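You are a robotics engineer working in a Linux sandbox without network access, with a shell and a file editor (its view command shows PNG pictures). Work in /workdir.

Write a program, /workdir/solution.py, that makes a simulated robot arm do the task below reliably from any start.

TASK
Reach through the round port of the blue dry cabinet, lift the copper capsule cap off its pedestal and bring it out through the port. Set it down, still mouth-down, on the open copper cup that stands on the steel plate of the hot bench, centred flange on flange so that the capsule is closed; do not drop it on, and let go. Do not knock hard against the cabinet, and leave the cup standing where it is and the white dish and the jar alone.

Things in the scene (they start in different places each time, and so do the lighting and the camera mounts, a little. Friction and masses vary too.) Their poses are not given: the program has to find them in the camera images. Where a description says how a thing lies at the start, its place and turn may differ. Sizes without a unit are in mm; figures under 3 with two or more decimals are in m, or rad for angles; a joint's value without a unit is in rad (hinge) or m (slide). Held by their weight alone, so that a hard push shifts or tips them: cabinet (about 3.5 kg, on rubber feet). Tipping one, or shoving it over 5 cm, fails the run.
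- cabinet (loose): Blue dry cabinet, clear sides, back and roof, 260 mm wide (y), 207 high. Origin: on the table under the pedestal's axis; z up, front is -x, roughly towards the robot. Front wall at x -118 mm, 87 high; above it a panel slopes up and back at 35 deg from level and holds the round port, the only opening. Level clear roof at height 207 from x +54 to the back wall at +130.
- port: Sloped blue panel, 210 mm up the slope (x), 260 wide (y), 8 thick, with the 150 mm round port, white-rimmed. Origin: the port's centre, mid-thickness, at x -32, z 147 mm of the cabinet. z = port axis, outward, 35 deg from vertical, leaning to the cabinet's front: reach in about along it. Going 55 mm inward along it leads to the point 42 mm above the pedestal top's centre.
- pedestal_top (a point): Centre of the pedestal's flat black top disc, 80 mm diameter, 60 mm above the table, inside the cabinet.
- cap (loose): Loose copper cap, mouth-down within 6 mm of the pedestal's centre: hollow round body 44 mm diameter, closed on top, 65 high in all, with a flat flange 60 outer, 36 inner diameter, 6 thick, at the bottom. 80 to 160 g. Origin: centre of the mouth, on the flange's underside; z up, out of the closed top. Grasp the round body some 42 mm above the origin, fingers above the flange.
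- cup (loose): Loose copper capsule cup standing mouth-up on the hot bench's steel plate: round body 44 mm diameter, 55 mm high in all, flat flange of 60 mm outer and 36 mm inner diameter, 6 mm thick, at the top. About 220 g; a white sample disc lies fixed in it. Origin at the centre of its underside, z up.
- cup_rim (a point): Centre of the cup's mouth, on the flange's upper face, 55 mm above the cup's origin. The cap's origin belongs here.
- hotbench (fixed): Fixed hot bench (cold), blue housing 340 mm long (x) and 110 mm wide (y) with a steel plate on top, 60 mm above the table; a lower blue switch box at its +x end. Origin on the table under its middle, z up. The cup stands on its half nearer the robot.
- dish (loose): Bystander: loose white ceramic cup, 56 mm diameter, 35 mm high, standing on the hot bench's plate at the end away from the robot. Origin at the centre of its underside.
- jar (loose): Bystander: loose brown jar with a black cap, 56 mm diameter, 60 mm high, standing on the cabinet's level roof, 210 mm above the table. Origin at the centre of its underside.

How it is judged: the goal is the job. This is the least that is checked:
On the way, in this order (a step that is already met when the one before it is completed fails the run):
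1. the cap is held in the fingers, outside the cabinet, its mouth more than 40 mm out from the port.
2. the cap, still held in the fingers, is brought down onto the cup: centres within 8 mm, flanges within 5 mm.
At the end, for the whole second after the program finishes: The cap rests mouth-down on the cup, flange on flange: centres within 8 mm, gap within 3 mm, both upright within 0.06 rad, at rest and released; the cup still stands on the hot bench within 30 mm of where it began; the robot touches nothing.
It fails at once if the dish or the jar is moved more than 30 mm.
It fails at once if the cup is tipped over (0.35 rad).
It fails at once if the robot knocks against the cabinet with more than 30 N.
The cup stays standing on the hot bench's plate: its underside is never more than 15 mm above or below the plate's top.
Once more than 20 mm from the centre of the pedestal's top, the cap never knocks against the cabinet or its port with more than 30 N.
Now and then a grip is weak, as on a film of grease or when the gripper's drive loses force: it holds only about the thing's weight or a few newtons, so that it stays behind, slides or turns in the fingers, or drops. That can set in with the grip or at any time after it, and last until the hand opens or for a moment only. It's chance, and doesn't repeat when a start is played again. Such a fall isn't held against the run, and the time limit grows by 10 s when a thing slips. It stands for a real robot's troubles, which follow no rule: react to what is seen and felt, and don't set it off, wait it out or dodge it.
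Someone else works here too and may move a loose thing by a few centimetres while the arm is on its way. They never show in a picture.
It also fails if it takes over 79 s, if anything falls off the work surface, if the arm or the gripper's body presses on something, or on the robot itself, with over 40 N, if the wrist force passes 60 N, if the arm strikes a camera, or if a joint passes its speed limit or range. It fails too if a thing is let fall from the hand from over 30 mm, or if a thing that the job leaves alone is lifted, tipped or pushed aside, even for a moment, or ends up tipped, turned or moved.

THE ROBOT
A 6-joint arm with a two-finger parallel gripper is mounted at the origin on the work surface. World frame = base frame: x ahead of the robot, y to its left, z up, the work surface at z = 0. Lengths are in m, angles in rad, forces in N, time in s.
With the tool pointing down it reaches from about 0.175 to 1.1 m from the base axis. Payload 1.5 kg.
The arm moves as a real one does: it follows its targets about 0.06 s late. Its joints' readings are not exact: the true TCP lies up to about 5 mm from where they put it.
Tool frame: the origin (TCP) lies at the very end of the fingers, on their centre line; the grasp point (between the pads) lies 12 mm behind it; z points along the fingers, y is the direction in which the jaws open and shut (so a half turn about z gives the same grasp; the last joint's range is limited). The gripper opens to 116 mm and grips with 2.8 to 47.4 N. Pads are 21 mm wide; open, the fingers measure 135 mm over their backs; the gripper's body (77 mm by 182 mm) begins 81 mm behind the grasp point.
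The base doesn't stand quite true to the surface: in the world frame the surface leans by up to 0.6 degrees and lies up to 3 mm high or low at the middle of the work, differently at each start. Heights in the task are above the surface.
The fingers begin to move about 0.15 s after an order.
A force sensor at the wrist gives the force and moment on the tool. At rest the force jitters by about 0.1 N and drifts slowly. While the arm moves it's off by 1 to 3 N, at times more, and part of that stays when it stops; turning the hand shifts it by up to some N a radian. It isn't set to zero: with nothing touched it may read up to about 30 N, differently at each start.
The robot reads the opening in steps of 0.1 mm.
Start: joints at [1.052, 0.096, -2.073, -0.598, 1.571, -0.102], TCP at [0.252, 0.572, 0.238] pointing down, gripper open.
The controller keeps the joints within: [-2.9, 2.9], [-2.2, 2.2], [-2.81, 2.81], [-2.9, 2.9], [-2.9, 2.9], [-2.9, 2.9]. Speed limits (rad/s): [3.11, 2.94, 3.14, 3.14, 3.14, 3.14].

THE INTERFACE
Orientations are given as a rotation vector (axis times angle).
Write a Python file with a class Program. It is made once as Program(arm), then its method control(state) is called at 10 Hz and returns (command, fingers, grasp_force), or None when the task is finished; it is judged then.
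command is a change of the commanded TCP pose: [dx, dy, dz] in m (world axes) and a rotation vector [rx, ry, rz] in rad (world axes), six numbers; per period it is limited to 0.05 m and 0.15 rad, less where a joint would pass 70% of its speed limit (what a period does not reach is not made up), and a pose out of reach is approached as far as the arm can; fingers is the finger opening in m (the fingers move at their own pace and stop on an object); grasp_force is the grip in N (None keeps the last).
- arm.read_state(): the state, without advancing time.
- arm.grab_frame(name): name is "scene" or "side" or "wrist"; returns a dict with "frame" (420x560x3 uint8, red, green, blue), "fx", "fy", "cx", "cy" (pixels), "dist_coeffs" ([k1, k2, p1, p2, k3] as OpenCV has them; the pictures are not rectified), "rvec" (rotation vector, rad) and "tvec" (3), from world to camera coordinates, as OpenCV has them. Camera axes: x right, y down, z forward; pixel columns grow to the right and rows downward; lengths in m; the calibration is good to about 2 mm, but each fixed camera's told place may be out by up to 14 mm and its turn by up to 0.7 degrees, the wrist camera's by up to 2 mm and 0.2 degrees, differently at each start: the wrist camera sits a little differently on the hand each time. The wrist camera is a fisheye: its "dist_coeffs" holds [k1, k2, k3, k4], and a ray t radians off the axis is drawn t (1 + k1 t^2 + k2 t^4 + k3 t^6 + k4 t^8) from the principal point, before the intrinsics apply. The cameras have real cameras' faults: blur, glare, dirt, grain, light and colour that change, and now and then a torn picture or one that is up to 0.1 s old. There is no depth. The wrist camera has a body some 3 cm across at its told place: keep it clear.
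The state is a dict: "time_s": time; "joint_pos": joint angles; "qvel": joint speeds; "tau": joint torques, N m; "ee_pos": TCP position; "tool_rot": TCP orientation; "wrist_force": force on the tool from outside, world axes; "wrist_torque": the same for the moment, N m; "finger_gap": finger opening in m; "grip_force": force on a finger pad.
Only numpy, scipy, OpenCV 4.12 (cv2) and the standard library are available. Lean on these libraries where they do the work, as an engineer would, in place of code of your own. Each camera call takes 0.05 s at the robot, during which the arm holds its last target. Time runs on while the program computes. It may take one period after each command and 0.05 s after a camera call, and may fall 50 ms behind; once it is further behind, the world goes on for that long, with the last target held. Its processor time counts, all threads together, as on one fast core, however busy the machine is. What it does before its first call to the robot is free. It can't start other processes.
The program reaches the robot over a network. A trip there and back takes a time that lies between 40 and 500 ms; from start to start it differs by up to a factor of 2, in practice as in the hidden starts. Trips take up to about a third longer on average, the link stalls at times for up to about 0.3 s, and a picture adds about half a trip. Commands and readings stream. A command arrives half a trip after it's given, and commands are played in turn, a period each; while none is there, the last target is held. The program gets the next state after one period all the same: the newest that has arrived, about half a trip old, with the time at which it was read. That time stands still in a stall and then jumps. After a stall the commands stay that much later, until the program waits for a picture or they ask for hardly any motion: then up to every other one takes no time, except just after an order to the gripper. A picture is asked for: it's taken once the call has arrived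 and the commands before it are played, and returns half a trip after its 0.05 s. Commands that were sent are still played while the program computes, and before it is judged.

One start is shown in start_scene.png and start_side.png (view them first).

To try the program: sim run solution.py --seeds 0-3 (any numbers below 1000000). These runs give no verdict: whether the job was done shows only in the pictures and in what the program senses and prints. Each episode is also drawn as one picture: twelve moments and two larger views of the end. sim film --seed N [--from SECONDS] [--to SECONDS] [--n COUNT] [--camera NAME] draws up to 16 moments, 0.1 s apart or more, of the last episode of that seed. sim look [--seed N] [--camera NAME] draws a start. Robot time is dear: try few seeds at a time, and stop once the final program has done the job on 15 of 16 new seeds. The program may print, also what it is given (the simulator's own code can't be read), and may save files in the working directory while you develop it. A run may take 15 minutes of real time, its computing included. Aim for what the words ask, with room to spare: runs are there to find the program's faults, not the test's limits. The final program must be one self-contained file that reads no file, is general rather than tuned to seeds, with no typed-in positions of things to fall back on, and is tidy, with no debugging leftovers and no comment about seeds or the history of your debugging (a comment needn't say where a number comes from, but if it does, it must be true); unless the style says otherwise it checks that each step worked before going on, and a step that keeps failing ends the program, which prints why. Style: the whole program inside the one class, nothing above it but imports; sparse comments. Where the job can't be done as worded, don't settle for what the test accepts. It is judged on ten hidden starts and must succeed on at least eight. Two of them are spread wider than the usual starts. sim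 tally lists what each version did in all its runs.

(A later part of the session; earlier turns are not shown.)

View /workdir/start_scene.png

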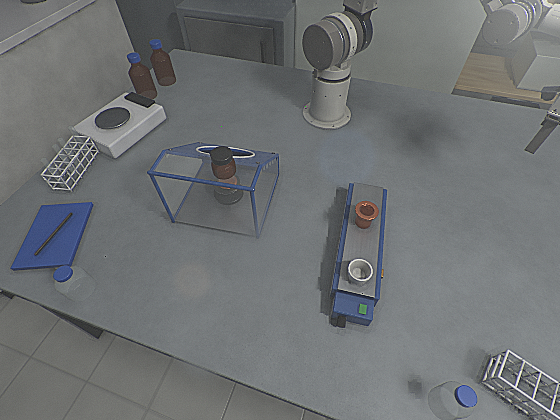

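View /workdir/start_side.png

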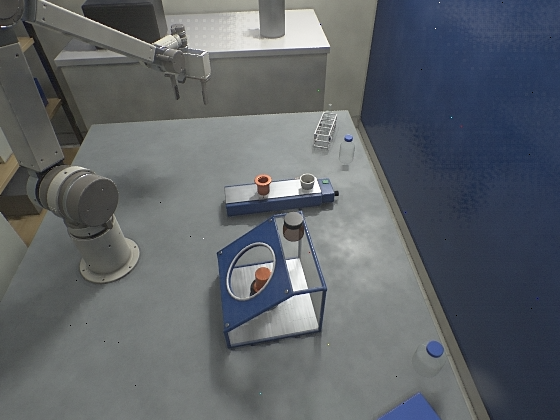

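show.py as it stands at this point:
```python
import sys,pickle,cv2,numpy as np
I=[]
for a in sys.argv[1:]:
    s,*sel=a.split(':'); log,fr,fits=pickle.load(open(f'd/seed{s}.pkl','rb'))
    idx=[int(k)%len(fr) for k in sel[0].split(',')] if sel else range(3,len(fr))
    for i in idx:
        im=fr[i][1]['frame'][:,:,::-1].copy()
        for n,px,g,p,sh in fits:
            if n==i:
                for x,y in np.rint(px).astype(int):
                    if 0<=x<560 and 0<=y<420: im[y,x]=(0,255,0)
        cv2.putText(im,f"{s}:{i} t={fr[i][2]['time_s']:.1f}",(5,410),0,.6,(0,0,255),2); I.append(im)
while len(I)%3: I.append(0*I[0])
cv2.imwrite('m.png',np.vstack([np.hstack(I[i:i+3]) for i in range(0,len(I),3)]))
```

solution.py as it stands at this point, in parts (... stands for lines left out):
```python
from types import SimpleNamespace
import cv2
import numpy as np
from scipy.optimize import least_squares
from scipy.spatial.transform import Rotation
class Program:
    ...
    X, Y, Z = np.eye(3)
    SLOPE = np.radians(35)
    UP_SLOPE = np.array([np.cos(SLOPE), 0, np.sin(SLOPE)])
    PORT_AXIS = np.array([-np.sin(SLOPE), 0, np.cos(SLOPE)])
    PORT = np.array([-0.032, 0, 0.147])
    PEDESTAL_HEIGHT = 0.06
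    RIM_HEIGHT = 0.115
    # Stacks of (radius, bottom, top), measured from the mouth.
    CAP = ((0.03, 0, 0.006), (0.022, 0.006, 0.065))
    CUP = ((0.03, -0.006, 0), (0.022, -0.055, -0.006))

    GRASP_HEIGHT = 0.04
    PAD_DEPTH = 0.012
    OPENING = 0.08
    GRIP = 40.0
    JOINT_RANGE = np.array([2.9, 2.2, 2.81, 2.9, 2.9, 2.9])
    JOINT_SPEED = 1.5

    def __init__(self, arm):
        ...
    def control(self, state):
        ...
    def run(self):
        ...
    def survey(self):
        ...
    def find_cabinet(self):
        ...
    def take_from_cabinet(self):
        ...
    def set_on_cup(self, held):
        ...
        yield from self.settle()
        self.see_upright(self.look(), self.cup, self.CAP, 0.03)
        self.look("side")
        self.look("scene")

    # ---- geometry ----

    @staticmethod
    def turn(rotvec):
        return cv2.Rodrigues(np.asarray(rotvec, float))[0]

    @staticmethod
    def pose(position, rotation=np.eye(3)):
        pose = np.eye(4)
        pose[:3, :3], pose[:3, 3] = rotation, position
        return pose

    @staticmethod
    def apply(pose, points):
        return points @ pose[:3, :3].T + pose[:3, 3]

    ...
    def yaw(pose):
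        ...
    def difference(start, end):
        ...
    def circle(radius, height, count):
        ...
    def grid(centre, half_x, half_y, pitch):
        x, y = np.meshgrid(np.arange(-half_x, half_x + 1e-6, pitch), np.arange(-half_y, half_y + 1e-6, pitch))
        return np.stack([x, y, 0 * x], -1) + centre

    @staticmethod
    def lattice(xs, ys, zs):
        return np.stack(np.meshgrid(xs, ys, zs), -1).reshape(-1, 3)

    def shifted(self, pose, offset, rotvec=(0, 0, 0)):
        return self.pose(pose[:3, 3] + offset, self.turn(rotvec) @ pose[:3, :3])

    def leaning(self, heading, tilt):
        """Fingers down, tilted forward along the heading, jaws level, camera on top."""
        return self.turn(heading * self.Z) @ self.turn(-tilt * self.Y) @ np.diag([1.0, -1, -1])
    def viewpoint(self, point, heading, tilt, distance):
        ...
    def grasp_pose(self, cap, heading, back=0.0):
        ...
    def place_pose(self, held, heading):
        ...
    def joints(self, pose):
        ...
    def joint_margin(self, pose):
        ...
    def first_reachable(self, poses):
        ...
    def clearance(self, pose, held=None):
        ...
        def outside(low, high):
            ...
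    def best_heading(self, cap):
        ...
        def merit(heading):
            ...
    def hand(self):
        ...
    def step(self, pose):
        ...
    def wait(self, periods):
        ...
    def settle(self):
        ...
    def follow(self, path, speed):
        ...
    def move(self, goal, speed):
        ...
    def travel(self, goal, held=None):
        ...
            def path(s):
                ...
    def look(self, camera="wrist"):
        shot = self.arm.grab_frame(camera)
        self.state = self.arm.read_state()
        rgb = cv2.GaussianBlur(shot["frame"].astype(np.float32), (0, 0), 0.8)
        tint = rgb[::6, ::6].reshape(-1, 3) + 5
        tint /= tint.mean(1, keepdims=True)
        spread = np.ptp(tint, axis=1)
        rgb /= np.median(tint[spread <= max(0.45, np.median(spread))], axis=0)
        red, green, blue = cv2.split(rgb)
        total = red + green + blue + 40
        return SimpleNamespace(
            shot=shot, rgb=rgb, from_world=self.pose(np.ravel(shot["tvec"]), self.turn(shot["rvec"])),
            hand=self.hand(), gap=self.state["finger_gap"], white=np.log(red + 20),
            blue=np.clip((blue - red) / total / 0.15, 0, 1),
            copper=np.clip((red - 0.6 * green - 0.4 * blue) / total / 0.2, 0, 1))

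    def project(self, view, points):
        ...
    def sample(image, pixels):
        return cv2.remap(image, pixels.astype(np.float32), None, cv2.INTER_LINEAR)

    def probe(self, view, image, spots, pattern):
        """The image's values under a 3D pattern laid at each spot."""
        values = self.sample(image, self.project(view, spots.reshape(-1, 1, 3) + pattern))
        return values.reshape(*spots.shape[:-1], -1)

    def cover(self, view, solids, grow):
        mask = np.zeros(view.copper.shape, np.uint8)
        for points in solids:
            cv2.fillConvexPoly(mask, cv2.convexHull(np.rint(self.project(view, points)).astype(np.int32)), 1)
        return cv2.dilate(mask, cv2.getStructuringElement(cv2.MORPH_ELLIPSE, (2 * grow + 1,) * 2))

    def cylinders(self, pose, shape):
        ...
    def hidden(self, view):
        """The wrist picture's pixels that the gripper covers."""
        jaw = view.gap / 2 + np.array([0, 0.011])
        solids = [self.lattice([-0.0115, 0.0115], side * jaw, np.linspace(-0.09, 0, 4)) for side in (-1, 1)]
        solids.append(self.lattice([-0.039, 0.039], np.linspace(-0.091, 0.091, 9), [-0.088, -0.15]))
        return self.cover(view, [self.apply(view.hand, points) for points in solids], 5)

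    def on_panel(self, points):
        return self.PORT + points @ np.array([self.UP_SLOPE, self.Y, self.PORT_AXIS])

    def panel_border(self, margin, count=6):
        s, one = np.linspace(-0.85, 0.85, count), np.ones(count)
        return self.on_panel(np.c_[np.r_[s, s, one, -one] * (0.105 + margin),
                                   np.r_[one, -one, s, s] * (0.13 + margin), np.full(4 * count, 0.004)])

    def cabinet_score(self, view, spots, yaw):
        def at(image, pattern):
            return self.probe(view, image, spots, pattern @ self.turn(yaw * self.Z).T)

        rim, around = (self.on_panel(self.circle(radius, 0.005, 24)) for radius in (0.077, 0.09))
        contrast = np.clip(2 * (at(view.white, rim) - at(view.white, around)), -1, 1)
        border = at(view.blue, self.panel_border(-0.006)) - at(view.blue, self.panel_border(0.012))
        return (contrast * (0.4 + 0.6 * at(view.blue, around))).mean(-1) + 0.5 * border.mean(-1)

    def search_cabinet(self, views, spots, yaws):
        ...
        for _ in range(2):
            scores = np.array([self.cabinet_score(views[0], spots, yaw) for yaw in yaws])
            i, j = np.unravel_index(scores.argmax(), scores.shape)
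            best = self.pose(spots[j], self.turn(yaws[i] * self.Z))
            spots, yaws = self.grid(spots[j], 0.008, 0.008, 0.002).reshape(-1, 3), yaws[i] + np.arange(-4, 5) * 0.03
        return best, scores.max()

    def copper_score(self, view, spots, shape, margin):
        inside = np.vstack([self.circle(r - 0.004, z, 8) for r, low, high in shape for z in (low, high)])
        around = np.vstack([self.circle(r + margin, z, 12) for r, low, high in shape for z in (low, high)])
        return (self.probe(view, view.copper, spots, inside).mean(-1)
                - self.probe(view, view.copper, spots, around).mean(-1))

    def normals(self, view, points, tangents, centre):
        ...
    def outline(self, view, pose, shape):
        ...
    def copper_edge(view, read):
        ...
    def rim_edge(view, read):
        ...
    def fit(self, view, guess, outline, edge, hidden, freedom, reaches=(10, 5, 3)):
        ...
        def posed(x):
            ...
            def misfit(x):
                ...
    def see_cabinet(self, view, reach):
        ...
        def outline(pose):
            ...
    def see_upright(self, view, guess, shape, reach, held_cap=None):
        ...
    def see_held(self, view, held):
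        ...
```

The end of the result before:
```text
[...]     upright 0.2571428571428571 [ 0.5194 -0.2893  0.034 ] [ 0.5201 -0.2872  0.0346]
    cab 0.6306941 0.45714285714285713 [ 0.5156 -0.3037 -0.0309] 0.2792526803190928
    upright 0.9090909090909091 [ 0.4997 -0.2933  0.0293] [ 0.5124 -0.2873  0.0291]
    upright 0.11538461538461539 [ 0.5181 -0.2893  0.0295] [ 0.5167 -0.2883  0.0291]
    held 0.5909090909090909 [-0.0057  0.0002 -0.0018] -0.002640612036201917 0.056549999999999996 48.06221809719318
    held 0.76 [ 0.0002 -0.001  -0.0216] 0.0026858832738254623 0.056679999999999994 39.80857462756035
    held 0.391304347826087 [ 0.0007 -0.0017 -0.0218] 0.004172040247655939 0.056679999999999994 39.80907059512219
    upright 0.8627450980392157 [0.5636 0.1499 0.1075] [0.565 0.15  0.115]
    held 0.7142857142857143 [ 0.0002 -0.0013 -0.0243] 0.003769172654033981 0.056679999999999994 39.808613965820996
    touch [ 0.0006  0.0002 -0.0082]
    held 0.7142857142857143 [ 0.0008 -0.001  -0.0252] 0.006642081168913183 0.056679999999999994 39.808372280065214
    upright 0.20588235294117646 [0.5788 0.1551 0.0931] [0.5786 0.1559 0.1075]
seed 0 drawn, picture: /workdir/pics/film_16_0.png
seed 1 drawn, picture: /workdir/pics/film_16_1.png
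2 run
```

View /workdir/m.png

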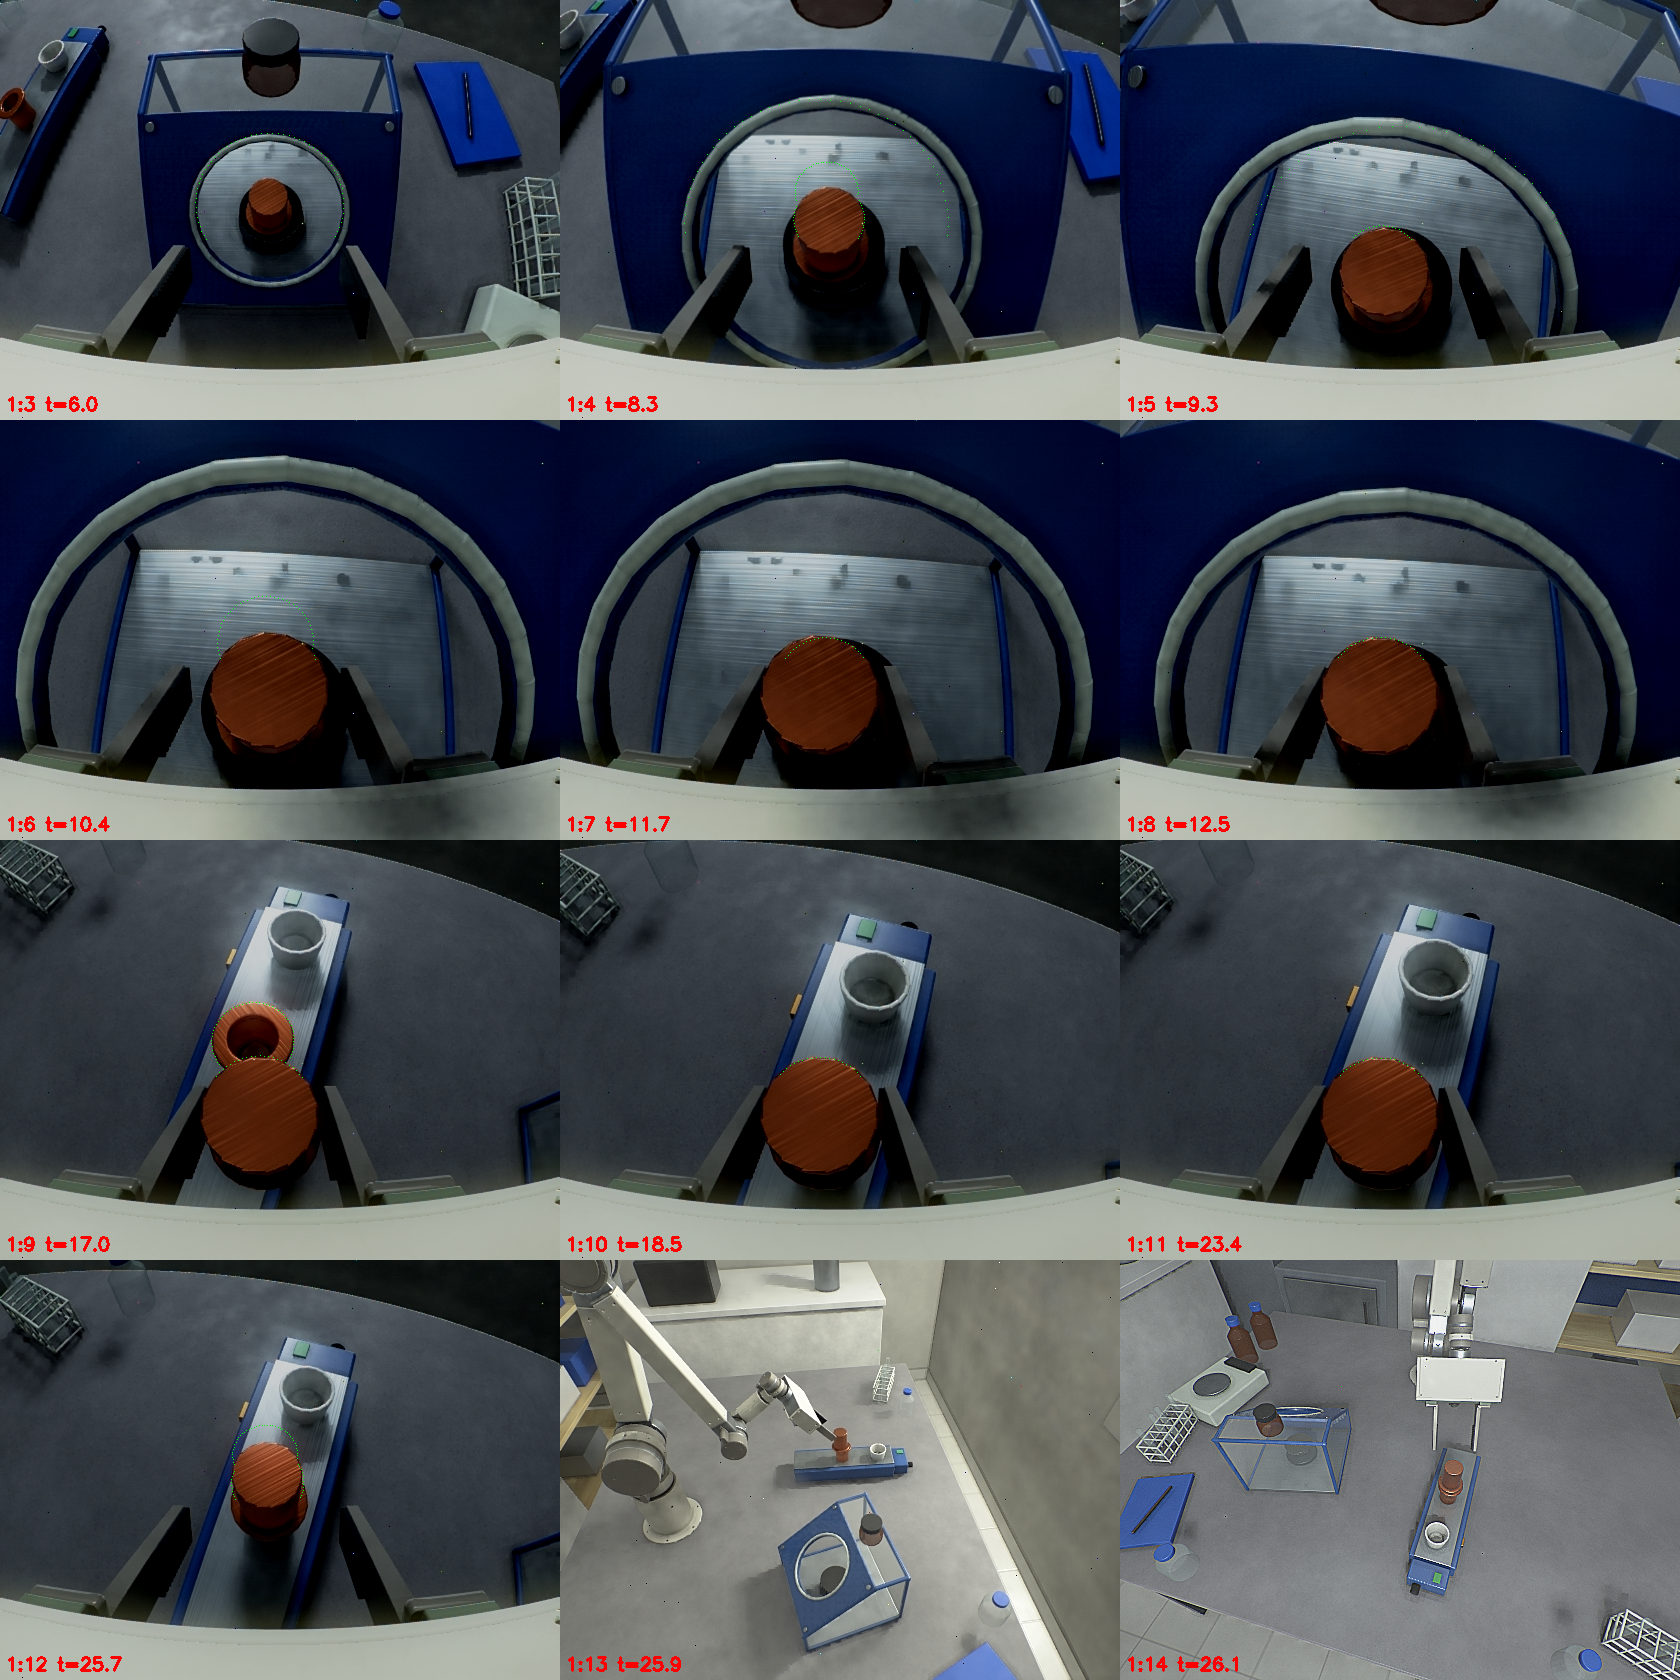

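```bash
cd /workdir; python3 show.py 0:3,4,5,6,7,9,11,12,13; cat > off.py <<'E'
import pickle,numpy as np,cv2,importlib,solution
np.set_printoptions(precision=4,suppress=True,linewidth=170)
class Arm:
    def grab_frame(s,n): return s.f[1]
    def read_state(s): return s.f[2]
P=solution.Program(Arm())
def load(s): return pickle.load(open(f'd/seed{s}.pkl','rb'))
def V(f):
    P.arm.f=f; P.state=f[2]; v=P.look(f[0])
    if f[0]=='wrist': P.mount=np.linalg.inv(v.from_world@v.hand)
    return v
def draw(v,pts,box=(0,0,560,420),k=1,gain=1):
    x0,y0,x1,y1=box; im=cv2.resize(v.shot['frame'][y0:y1,x0:x1,::-1],None,fx=k,fy=k,interpolation=cv2.INTER_CUBIC)
    im=(255*(im/255.)**(1/gain)).astype(np.uint8)
    if len(pts):
      for q in P.project(v,pts): cv2.circle(im,(int((q[0]-x0+.5)*k),int((q[1]-y0+.5)*k)),1,(0,255,0),-1)
    return im
def sheet(I,n=3,name='m2.png'):
    I=list(I)
    while len(I)%n: I.append(0*I[0])
    cv2.imwrite(name,np.vstack([np.hstack(I[i:i+n]) for i in range(0,len(I),n)]))
E
python3 - <<'E'
from off import *
I=[]
for s in (0,1):
    log,fr,fits=load(s)
    for i in (5,7,9):
        v=V(fr[i]); jaw=v.gap/2+np.array([0,.0095])
        pts=np.vstack([P.lattice([-.0105,.0105],np.r_[jaw,-jaw],np.linspace(-.09,0,19))])
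        I.append(draw(v,P.apply(v.hand,pts),(170,180,370,380),3,1.5))
    print(P.mount)
    for st,t,f in log[-75:-20:2]: print(st['time_s'],st['ee_pos'],t[2,3].round(4),st['wrist_force'],st['finger_gap'])
sheet(I)
E
```

View /workdir/m.png

View /workdir/m2.png

```text
[[ 0.0003 -0.9664 -0.2571  0.0764]
 [ 1.      0.0001  0.0009  0.0071]
 [-0.0008 -0.2571  0.9664 -0.1808]
 [ 0.      0.      0.      1.    ]]
15.1833 [ 0.5565 -0.1414  0.2161] 0.16 [ 10.1478   1.7682 -11.5489] 0.04199
15.3833 [ 0.5483 -0.1641  0.1819] 0.1524 [ 10.2657  -0.122  -11.26  ] 0.04199
15.575 [ 0.5431 -0.1772  0.1615] 0.1524 [  9.8122  -0.0903 -11.3835] 0.04199
15.7833 [ 0.5412 -0.1809  0.1536] 0.1523 [ 10.2739   1.0494 -11.5328] 0.04199
16.3583 [ 0.5412 -0.1808  0.1529] 0.1516 [ 10.0337   0.9525 -11.1855] 0.04199
16.5583 [ 0.5425 -0.1814  0.1517] 0.1505 [  8.9847   1.134  -11.6974] 0.04199
16.75 [ 0.5599 -0.1879  0.1525] 0.1493 [  9.2724   1.0593 -11.0097] 0.04199
16.95 [ 0.5892 -0.1953  0.1517] 0.1486 [ 10.0377   0.2101 -11.4901] 0.04199
17.1583 [ 0.618  -0.2034  0.1504] 0.146 [  9.9237   1.7322 -10.4637] 0.04199
17.3583 [ 0.6342 -0.2077  0.1496] 0.1385 [ 10.1646   0.4089 -11.4546] 0.04199
17.5583 [ 0.6354 -0.2076  0.1457] 0.1385 [  9.703    1.5323 -12.2415] 0.04199
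17.7583 [ 0.6343 -0.2072  0.1367] 0.138 [  9.6221   0.9995 -11.8669] 0.04199
18.3583 [ 0.6352 -0.2076  0.1378] 0.137 [ 10.0816   0.9612 -11.089 ] 0.04199
18.5583 [ 0.6354 -0.2077  0.1383] 0.136 [  9.7968   0.9382 -10.842 ] 0.04199
18.7583 [ 0.6356 -0.2078  0.1389] 0.135 [  9.9377   0.9504 -11.108 ] 0.04199
18.95 [ 0.6362 -0.208   0.1396] 0.134 [ 10.1773   1.0262 -11.1694] 0.04199
19.15 [ 0.6359 -0.2079  0.1369] 0.133 [  9.893    0.6403 -11.0852] 0.04199
19.3583 [ 0.6356 -0.2078  0.1349] 0.132 [  9.792    0.7823 -11.6697] 0.04199
19.55 [ 0.6355 -0.2077  0.1337] 0.131 [ 10.0668   0.8987 -11.3532] 0.04199
19.75 [ 0.6353 -0.2076  0.1325] 0.13 [  9.9064   0.9212 -11.0091] 0.04199
19.9583 [ 0.6357 -0.2078  0.1318] 0.129 [ 10.041    0.8808 -10.8511] 0.04199
20.15 [ 0.6357 -0.2079  0.1308] 0.128 [ 10.1194   0.8103 -10.9169] 0.04199
20.3417 [ 0.6355 -0.2078  0.1297] 0.127 [ 10.0961   0.8291 -11.1447] 0.04199
20.55 [ 0.6356 -0.2078  0.1292] 0.126 [ 9.4329  1.077  -8.3257] 0.04199
20.7583 [ 0.6364 -0.2082  0.1292] 0.126 [ 8.5002  1.4292 -3.9691] 0.04199
20.95 [ 0.6368 -0.2084  0.1293] 0.126 [ 7.869   1.7198 -1.3134] 0.04199
21.15 [ 0.6369 -0.2084  0.1293] 0.126 [ 7.9831  1.895  -1.6999] 0.04199
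21.725 [ 0.6369 -0.2084  0.1293] 0.126 [ 7.9964  1.843  -1.5964] 0.04199
[[ 0.0002 -0.966  -0.2586  0.076 ]
 [ 1.      0.      0.0005  0.0071]
 [-0.0005 -0.2586  0.966  -0.1801]
 [ 0.      0.      0.      1.    ]]
17.5583 [0.5465 0.1381 0.1573] 0.1498 [-4.6239 -8.844  -8.1166] 0.056679999999999994
17.7667 [0.5691 0.1486 0.1518] 0.1468 [-5.2529 -9.378  -7.3643] 0.056679999999999994
17.9667 [0.5766 0.1519 0.1497] 0.1393 [-4.5894 -9.3523 -6.9762] 0.056679999999999994
18.1667 [0.5753 0.1517 0.1414] 0.1393 [-5.2716 -9.5863 -7.1201] 0.056679999999999994
18.6083 [0.5756 0.1518 0.1385] 0.1383 [-4.9504 -9.5218 -7.3312] 0.056679999999999994
18.8 [0.5758 0.1518 0.139 ] 0.1373 [-4.9634 -9.6507 -7.373 ] 0.056679999999999994
19.0083 [0.5761 0.1519 0.1399] 0.1363 [-5.0527 -9.7893 -7.3835] 0.056679999999999994
19.2083 [0.576  0.1518 0.1388] 0.1353 [-5.2083 -9.8526 -7.3731] 0.056679999999999994
19.4083 [0.5763 0.1519 0.137 ] 0.1343 [-4.7804 -9.849  -7.3712] 0.056679999999999994
19.6083 [0.576  0.1518 0.1356] 0.1333 [-5.0687 -9.7588 -7.2783] 0.056679999999999994
19.8 [0.5758 0.1518 0.1345] 0.1323 [-4.7894 -9.9612 -7.2649] 0.056679999999999994
20.0083 [0.5756 0.1518 0.1332] 0.1313 [-5.1551 -9.7506 -7.3414] 0.056679999999999994
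20.2083 [0.5762 0.1519 0.1327] 0.1303 [-5.0704 -9.4646 -7.2061] 0.056679999999999994
20.4083 [0.576  0.1518 0.1315] 0.1293 [-5.0607 -9.5308 -7.4955] 0.056679999999999994
20.6083 [0.5758 0.1518 0.1304] 0.1283 [-5.0815 -9.9745 -7.3446] 0.056679999999999994
20.8083 [0.5756 0.1518 0.1293] 0.1273 [-5.233  -9.8876 -7.2326] 0.056679999999999994
21.0083 [0.5762 0.1519 0.1287] 0.1263 [-4.9119 -9.5039 -7.1537] 0.056679999999999994
21.2083 [0.5759 0.1518 0.1275] 0.1253 [-4.9951 -9.7024 -7.3808] 0.056679999999999994
21.4083 [0.5757 0.1518 0.1263] 0.1243 [-4.9369 -9.7903 -7.1802] 0.056679999999999994
21.6083 [0.5759 0.1518 0.1254] 0.1233 [-5.1053 -9.7524 -7.0613] 0.056679999999999994
21.8083 [0.5761 0.1519 0.1246] 0.1223 [-4.9388 -9.5613 -6.9691] 0.056679999999999994
22.0083 [0.576  0.1513 0.1234] 0.1213 [-5.0245 -9.5485 -7.4538] 0.056679999999999994
22.2083 [0.5758 0.1512 0.1223] 0.1203 [-4.85   -9.5591 -7.2806] 0.056679999999999994
22.4083 [0.5763 0.1513 0.1216] 0.1193 [-4.9975 -9.6076 -7.2526] 0.056679999999999994
22.6083 [0.5761 0.1513 0.1205] 0.1193 [-4.9156 -9.5475 -7.0004] 0.056679999999999994
22.8083 [0.576  0.1513 0.1199] 0.1193 [-4.9036 -9.4579 -7.1829] 0.056679999999999994
23.0 [0.576  0.1513 0.1199] 0.1193 [-4.9961 -9.5259 -7.1397] 0.056679999999999994
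23.45 [0.576  0.1513 0.1199] 0.1193 [-4.9588 -9.4193 -7.1045] 0.056679999999999994
```

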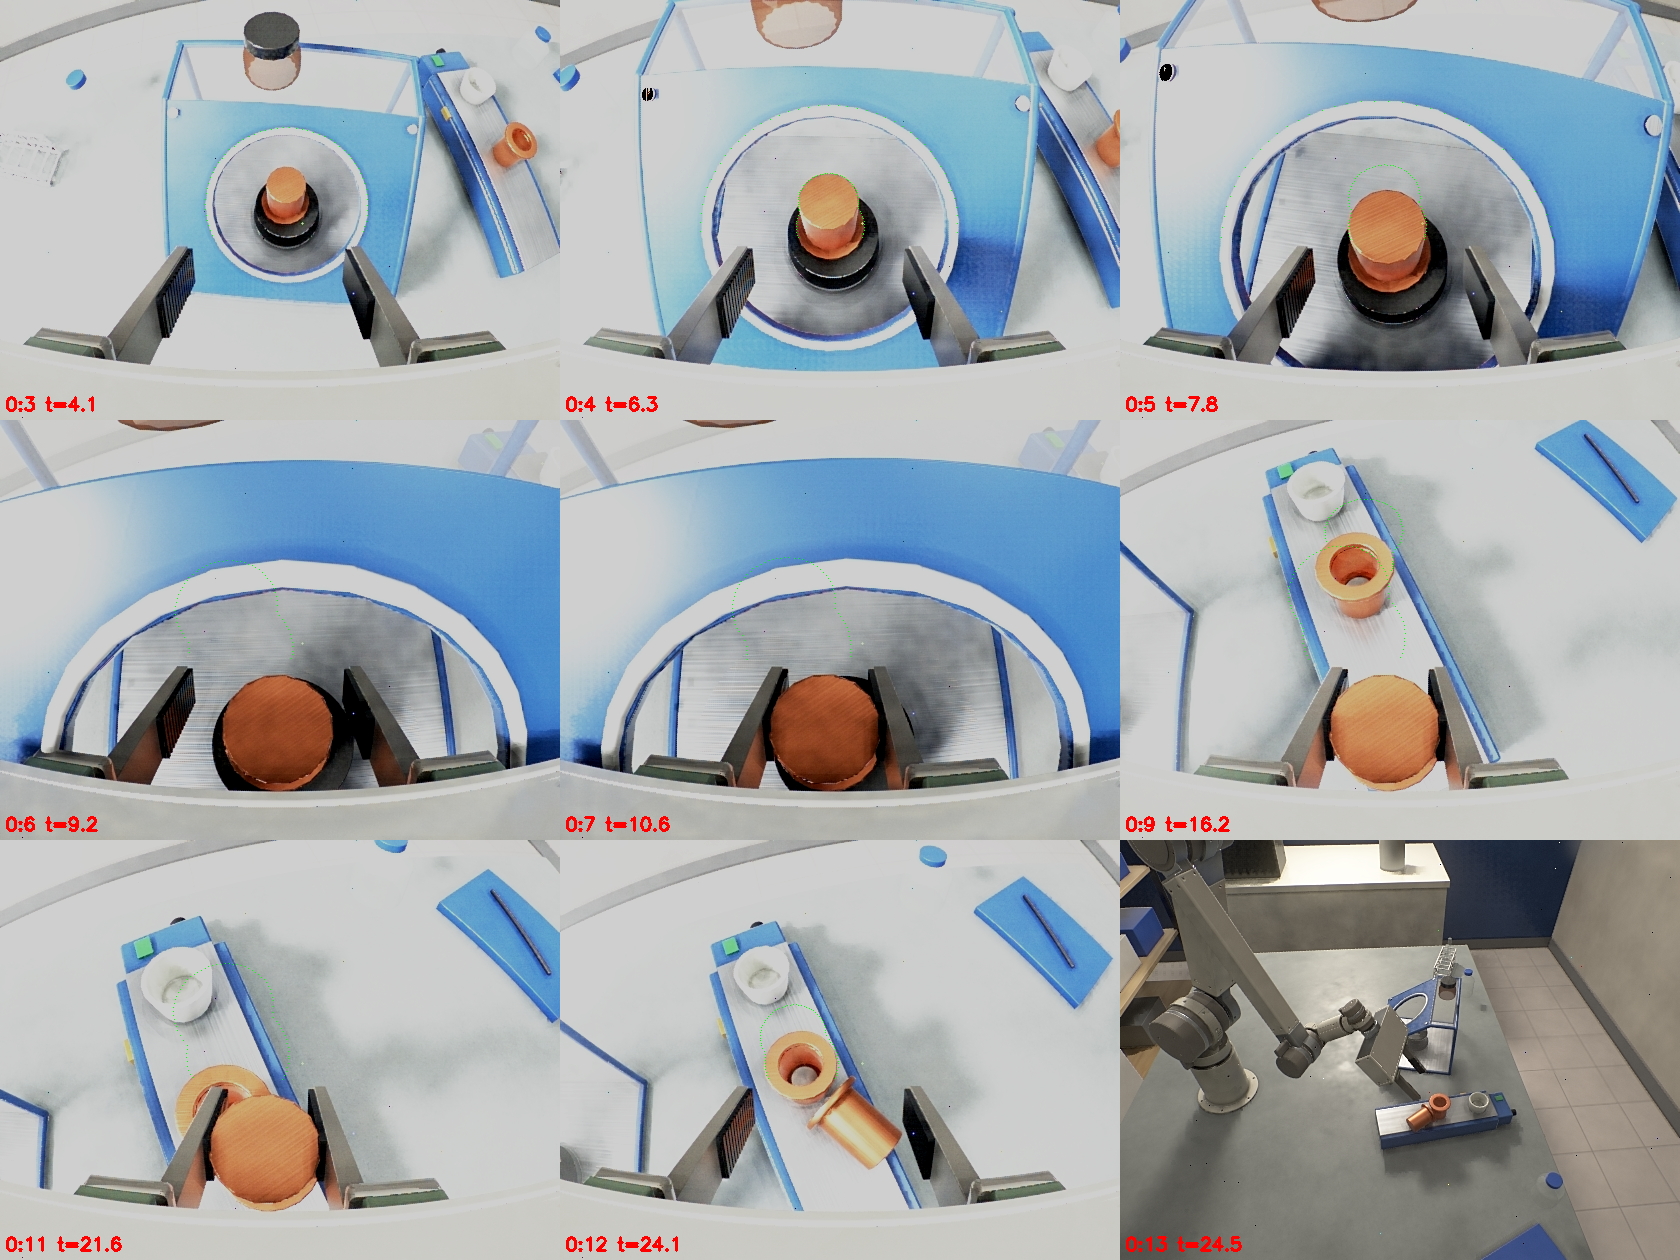

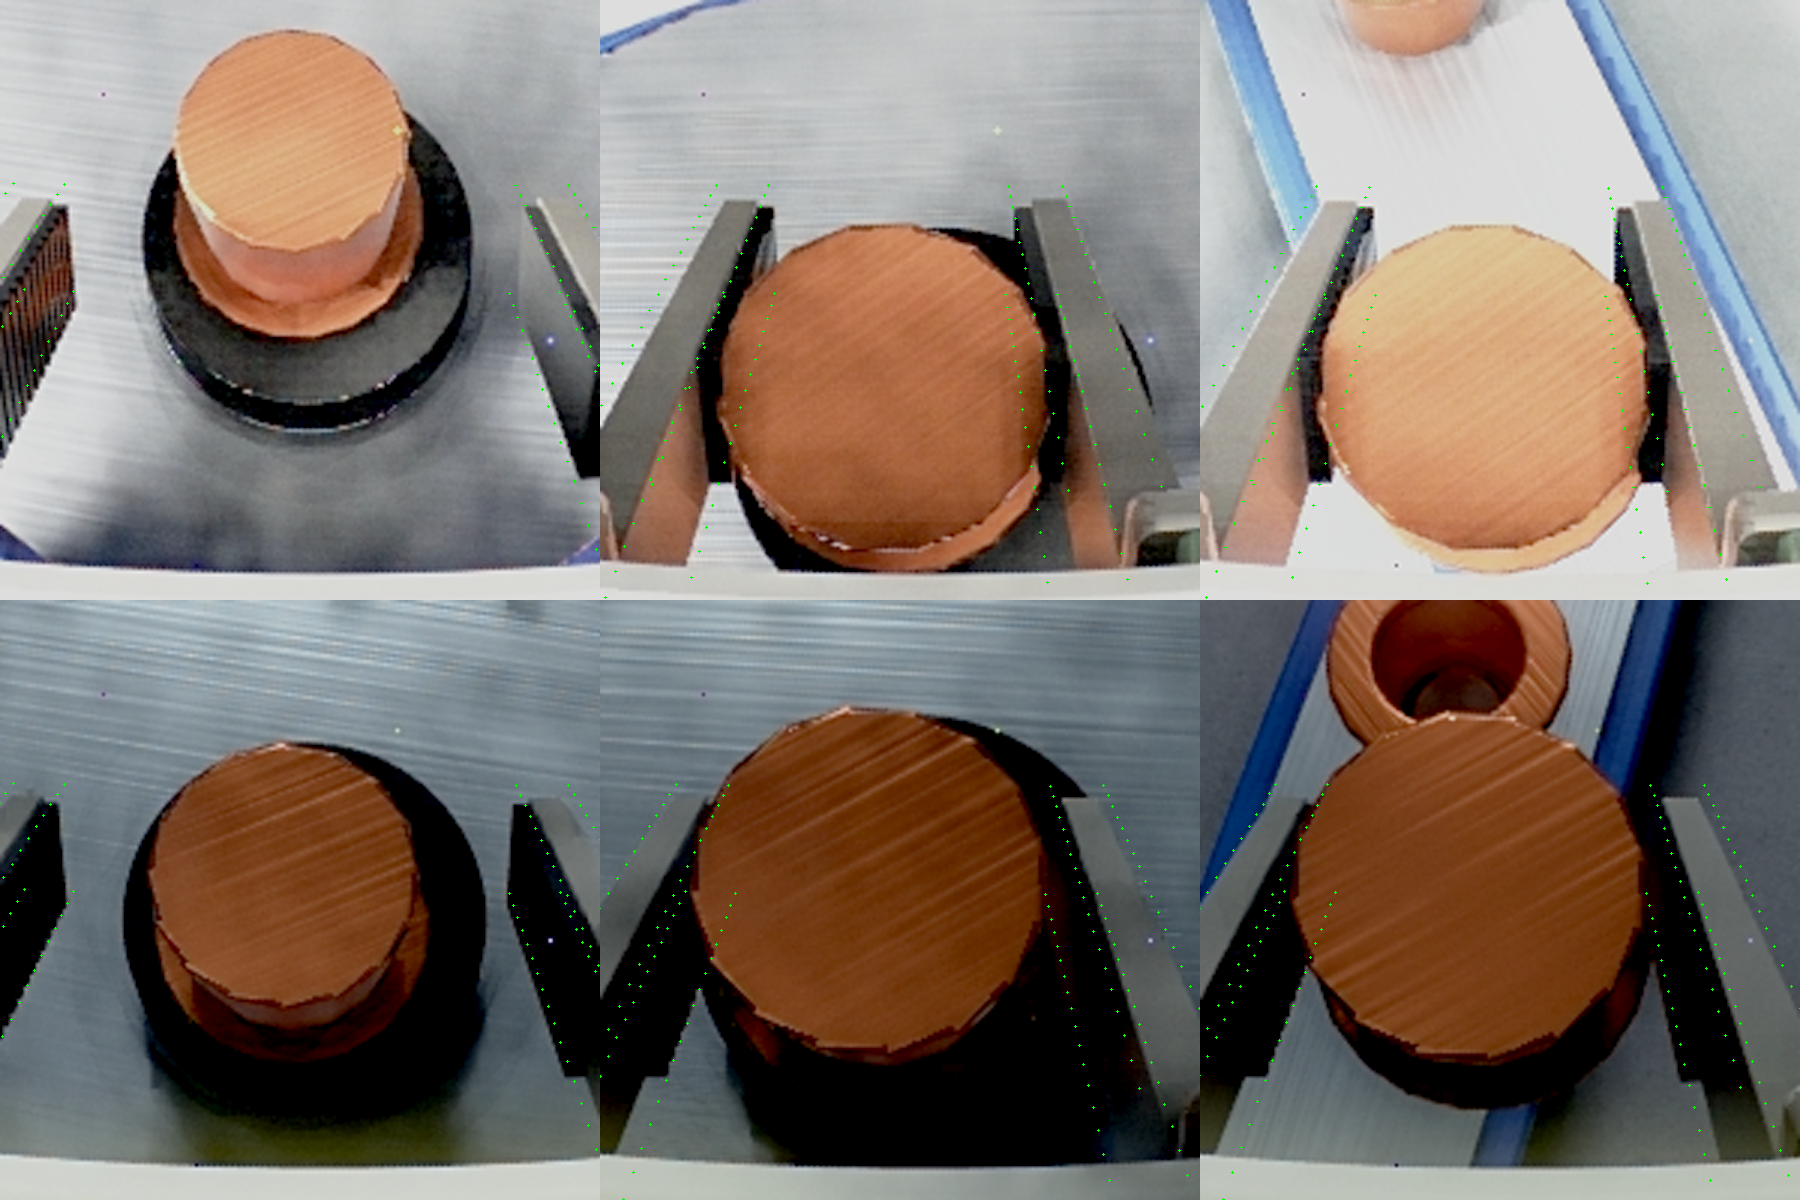

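```bash
cd /workdir; python3 - <<'E'
s=open('solution.py').read()
a=s.index('    def cover(self'); b=s.index('    def on_panel(')
s=s[:a]+'''    def hulls(self, view, pose, shape):
        solids = [np.r_[self.circle(r, low, 32), self.circle(r, high, 32)] for r, low, high in shape]
        return [cv2.convexHull(self.project(view, self.apply(pose, solid)).astype(np.float32)) for solid in solids]

    def without(self, view, pose, shape):
        """The view with a known copper part blanked out."""
        free = view.free.copy()
        for hull in self.hulls(view, pose, self.grown(shape, 0.003)):
            cv2.fillConvexPoly(free, np.rint(hull).astype(np.int32), 0)
        return SimpleNamespace(**{**vars(view), "free": free, "copper": view.copper * free})

    def visible(self, view, points):
        """Which points are in the wrist picture and not behind the gripper."""
        seen = self.sample(view.free, self.project(view, points)[None])[0] > 0.9
        eye = self.mount[:3, 3]
        rays = self.apply(np.linalg.inv(view.hand), points) - eye + 1e-9
        jaw = view.gap / 2
        boxes = [[(-0.039, -0.1, -0.17), (0.039, 0.1, -0.133)]]
        for side in (-1, 1):
            boxes.append([(-0.011, side * jaw, -0.1), (0.011, side * (jaw + 0.012), 0.001)])
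            boxes.append([(-0.015, side * jaw, -0.14), (0.015, side * (jaw + 0.04), -0.085)])
        for box in boxes:
            crossings = (np.array(box)[:, None] - eye) / rays
            enter, leave = crossings.min(0).max(1), crossings.max(0).min(1)
            seen &= (enter > leave) | (enter > 1)
        return seen

'''+s[b:]
a=s.index('    def copper_score(')
s=s[:a]+'''    def copper_score(self, view, pose, shape, offsets, margin=0.004):
        """How well a part's silhouette fits the copper in the picture, for each offset of its pose."""
        inside, around = (self.outline(view, pose, self.grown(shape, m))[0][::3] for m in (-0.003, margin))
        return (self.probe(view, view.copper, offsets, inside).mean(-1)
                - self.probe(view, view.copper, offsets, around).mean(-1))

    def normals(self, view, points, tangents, centre):
        pixels = self.project(view, points)
        along = self.project(view, points + 1e-4 * tangents) - pixels
        normals = along[:, ::-1] * [1, -1] / (np.linalg.norm(along, axis=1, keepdims=True) + 1e-12)
        return normals * np.sign(((pixels - self.project(view, centre)) * normals).sum(1, keepdims=True))

    def outline(self, view, pose, shape, with_face=False):
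        """Points on a stack of cylinders' silhouette (and round its near face), with their outward normals."""
        eye = np.linalg.inv(view.from_world @ pose)[:3, 3]
        near_face = max(high for _, _, high in shape) if with_face else None
        hulls = self.hulls(view, pose, shape)
        radial = self.circle(1, 0, 72)
        found = []
        for index, (radius, low, high) in enumerate(shape):
            curves = []
            for height, end_seen in ((low, eye[2] < low), (high, eye[2] > high)):
                edge = radial[((radial @ eye > radius) != end_seen) | (end_seen and height == near_face)]
                curves.append((radius * edge + height * self.Z, np.cross(self.Z, edge), height))
            if np.hypot(*eye[:2]) > radius:
                heights = np.arange(low + 0.003, high, 0.006)
                for side in (-1, 1):
                    angle = np.arctan2(eye[1], eye[0]) + side * np.arccos(radius / np.hypot(*eye[:2]))
                    line = self.lattice([radius * np.cos(angle)], [radius * np.sin(angle)], heights)
                    curves.append((line, self.Z, low))
            for points, tangents, height in curves:
                points = self.apply(pose, points)
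                normals = self.normals(view, points, tangents @ pose[:3, :3].T, self.apply(pose, height * self.Z))
                free = [cv2.pointPolygonTest(hulls[1 - index], tuple(pixel), True) < -1
                        for pixel in self.project(view, points)]
                in_front = height == near_face and eye[2] > height
                found.append(np.c_[points, normals][np.array(free, bool) | in_front])
        return np.hsplit(np.vstack(found), [3])

    def cabinet_outline(self, view, pose):
        """Points on the port's rim and the panel's border, with normals that point into the blue."""
        rim = self.apply(pose, self.on_panel(self.circle(self.RING[0], self.RING[1], 72)))
        border = self.apply(pose, self.panel_border(0, self.RING[2], 16))
        along = np.repeat([self.UP_SLOPE, self.Y], 32, axis=0) @ pose[:3, :3].T
        return np.r_[rim, border], np.r_[self.normals(view, rim, np.roll(rim, 1, 0) - np.roll(rim, -1, 0), rim.mean(0)),
                                         -self.normals(view, border, along, rim.mean(0))]

    @staticmethod
    def copper_edge(view, read):
        copper = read(view.copper)
        fall = np.roll(copper, 6, 1) - np.roll(copper, -6, 1)
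        return np.linalg.norm(np.gradient(read(view.rgb), axis=1), axis=2) * np.clip(fall + 0.25, 0, 0.6)

    @staticmethod
    def blue_edge(view, read):
        blue = read(view.blue)
        beyond = np.min([np.roll(blue, -k, 1) for k in (5, 8, 11, 14)], axis=0)
        rise = np.clip(beyond - np.roll(blue, 5, 1) + 0.05, 0, 0.6)
        return np.linalg.norm(np.gradient(read(view.rgb), axis=1), axis=2) * rise

    def fit(self, view, guess, outline, edge, freedom, reaches=(7, 4, 3)):
        """Pulls a model's outline onto the picture's edges. Each row of freedom is one likely shift and turn.

        Returns the pose and the share of its visible outline that lies on an edge.
        """
        def posed(x):
            return self.shifted(guess, *np.split(x @ freedom, 2))

        x = np.zeros(len(freedom))
        for reach in reaches:
            pose = posed(x)
            points, normals = outline(pose)
            seen = self.visible(view, points)
            if seen.sum() < 15:
                return pose, 0.0
            local, normals = self.apply(np.linalg.inv(pose), points[seen]), normals[seen]
            pixels = self.project(view, points[seen])
            offsets = np.arange(-reach - 7, reach + 7.1, 0.5)
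            lines = pixels[:, None] + offsets[:, None] * normals[:, None]
            strength = edge(view, lambda image: self.sample(image, lines))[:, 14:-14]
            edges = pixels + offsets[14 + strength.argmax(1), None] * normals
            clear = strength.max(1) > 0.6

            def misfit(x):
                moved = self.project(view, self.apply(posed(x), local))
                return np.r_[((moved - edges) * normals).sum(1)[clear], np.repeat(0.4 * x, 25)]

            result = least_squares(misfit, x, loss="soft_l1", f_scale=0.7, max_nfev=12, ftol=1e-3)
            x = result.x
        return posed(x), (np.abs(result.fun[:clear.sum()]) < 1.3).sum() / seen.sum()

    def see_cabinet(self, view, reach):
        spots = self.grid(self.cabinet[:3, 3], reach, reach, 0.004)
        guess, score = self.search_cabinet([view], spots, self.yaw(self.cabinet) + np.arange(-2, 3) * 0.1)
        freedom = np.diag([0.01, 0.01, 0.003, 0, 0, 0.1])[[0, 1, 2, 5]]
        return self.fit(view, guess, lambda pose: self.cabinet_outline(view, pose), self.blue_edge, freedom,
                        (12, 6, 3))

    def see_upright(self, view, guess, shape, reach):
        for half, pitch in ((reach, 0.003), (0.006, 0.001)):
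            offsets = self.grid((0, 0, 0), half, half, pitch).reshape(-1, 3)
            guess = self.pose(guess[:3, 3] + offsets[self.copper_score(view, guess, shape, offsets).argmax()])
        return self.fit(view, guess, lambda pose: self.outline(view, pose, shape, True), self.copper_edge,
                        np.diag([0.01, 0.01, self.SZ, 0, 0, 0])[:3])

    def see_held(self, view, held):
        x, y, z = view.hand[:3, :3].T
        guess = view.hand @ held
        swing = np.r_[np.cross(y, guess[:3, 3] - self.apply(view.hand, -self.PAD_DEPTH * self.Z)), y]
        freedom = np.vstack([np.c_[0.004 * np.array([x, y, z]), np.zeros((3, 3))], 0.05 * swing])
        pose, share = self.fit(view, guess, lambda pose: self.outline(view, pose, self.CAP, True), self.copper_edge,
                               freedom)
        return np.linalg.inv(view.hand) @ pose, share
'''
s=s.replace('''    def panel_border(self, margin, count=6):''','''    def panel_border(self, end_margin, side_margin, count=6):''').replace('(0.105 + margin)','(0.105 + end_margin)').replace('(0.13 + margin)','(0.13 + side_margin)').replace('panel_border(-0.006)','panel_border(-0.005, -0.002)').replace('panel_border(0.012)','panel_border(0.008, 0.012)')
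s=s.replace('white=np.log(red + 20),','free=np.ones_like(red), white=np.log(red + 20),')
s=s.replace('''    def shifted(self''','''    @staticmethod
    def grown(shape, margin):
        return [(radius + margin, low - margin, high + margin) for radius, low, high in shape]

    def shifted(self''')
s=s.replace("    GRASP_HEIGHT = 0.04\n","    RING = (0.081, 0.005, 0.004)\n    SZ = 0.003\n    GRASP_HEIGHT = 0.04\n")
open('solution.py','w').write(s)
E
cat > cal.py <<'E'
from off import *
C={0:([.615,.164,0],-.21,[.665,-.205,.115]),1:([.505,-.295,0],.25,[.565,.15,.115])}
I=[];P.SZ=.02
for s in (0,1):
    log,fr,fits=load(s); vs={i:V(fr[i]) for i in range(3,13)}
    for r in (.081,.083):
        P.RING=(r,.005,.004); print(s,'ring',r)
        P.cabinet=P.pose(C[s][0],P.turn(P.Z*C[s][1]))
        for i in (3,4,5,6):
            p,sh=P.see_cabinet(vs[i],.04); print('  ',p[:3,3],'%.3f %.2f'%(P.yaw(p),sh))
            if r==.081 and i in(3,4): 
                q=P.cabinet_outline(vs[i],p)[0]; I.append(draw(vs[i],q[P.visible(vs[i],q)],(80,20,480,380),2,1.3))
    for r,R in ((.022,.03),(.0213,.029)):
        print(s,'cap',r); CAP=((R,0,.006),(r,.006,.065)); CUP=((R,-.006,0),(r,-.055,-.006))
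        for i in (3,4,5,6):
            p,sh=P.see_upright(vs[i],P.pose(np.add(C[s][0],[0,0,.06])),CAP,.04); print('  ',p[:3,3],'%.2f'%sh)
        for i in ((9,12) if s==0 else (9,)):
            v=vs[i]; v.copper[240 if s==0 else 222:]=0
            p,sh=P.see_upright(v,P.pose(C[s][2]),CUP,.04); print('  cup',p[:3,3],'%.2f'%sh)
sheet(I,2)
E
python3 cal.py
```

View /workdir/m2.png

```text
0 ring 0.081
   [0.6159 0.1634 0.0015] -0.244 0.57
   [0.6153 0.1633 0.0027] -0.238 0.58
   [0.6171 0.162  0.0011] -0.261 0.49
   [ 0.6143  0.1608 -0.0031] -0.096 0.21
0 ring 0.083
   [ 0.6171  0.1626 -0.0027] -0.241 0.80
   [ 0.617   0.1632 -0.002 ] -0.230 0.68
   [ 0.6176  0.1628 -0.0022] -0.232 0.58
   [ 0.6138  0.1619 -0.0053] -0.057 0.28
0 cap 0.022
   [0.623  0.1637 0.0509] 0.77
   [0.6223 0.164  0.0533] 0.79
   [0.6214 0.1643 0.0555] 0.91
   [0.6198 0.1651 0.0594] 0.59
  cup [ 0.644  -0.1839  0.1066] 0.67
  cup [ 0.6658 -0.1689  0.126 ] 0.25
0 cap 0.0213
   [0.6192 0.1644 0.0615] 0.79
   [0.6196 0.1644 0.0607] 0.79
   [0.6194 0.1643 0.0617] 0.90
   [0.6193 0.1652 0.0646] 0.58
  cup [ 0.6402 -0.1837  0.1133] 0.70
  cup [ 0.6411 -0.184   0.113 ] 0.75
1 ring 0.081
   [ 0.4958 -0.3    -0.0019] 0.218 0.61
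   [ 0.4998 -0.2992 -0.0051] 0.221 0.43
   [ 0.497  -0.3007 -0.0014] 0.217 0.52
   [ 0.4965 -0.3004 -0.0012] 0.235 1.00
1 ring 0.083
   [ 0.4983 -0.2994 -0.0081] 0.218 0.87
   [ 0.4985 -0.2996 -0.0057] 0.223 0.64
   [ 0.497  -0.3004 -0.0041] 0.217 0.57
   [ 0.4964 -0.3003 -0.0037] 0.231 1.00
1 cap 0.022
   [ 0.4958 -0.297   0.0433] 0.91
   [ 0.494  -0.2981  0.0501] 0.91
   [ 0.4925 -0.2986  0.0528] 0.74
   [ 0.4929 -0.2988  0.0526] 0.63
  cup [0.5654 0.1506 0.1045] 0.59
1 cap 0.0213
   [ 0.4921 -0.2982  0.0547] 0.92
   [ 0.4919 -0.2989  0.057 ] 0.92
   [ 0.4915 -0.2992  0.0587] 0.76
   [ 0.492  -0.2991  0.0571] 0.56
  cup [0.5628 0.1495 0.112 ] 0.52
```

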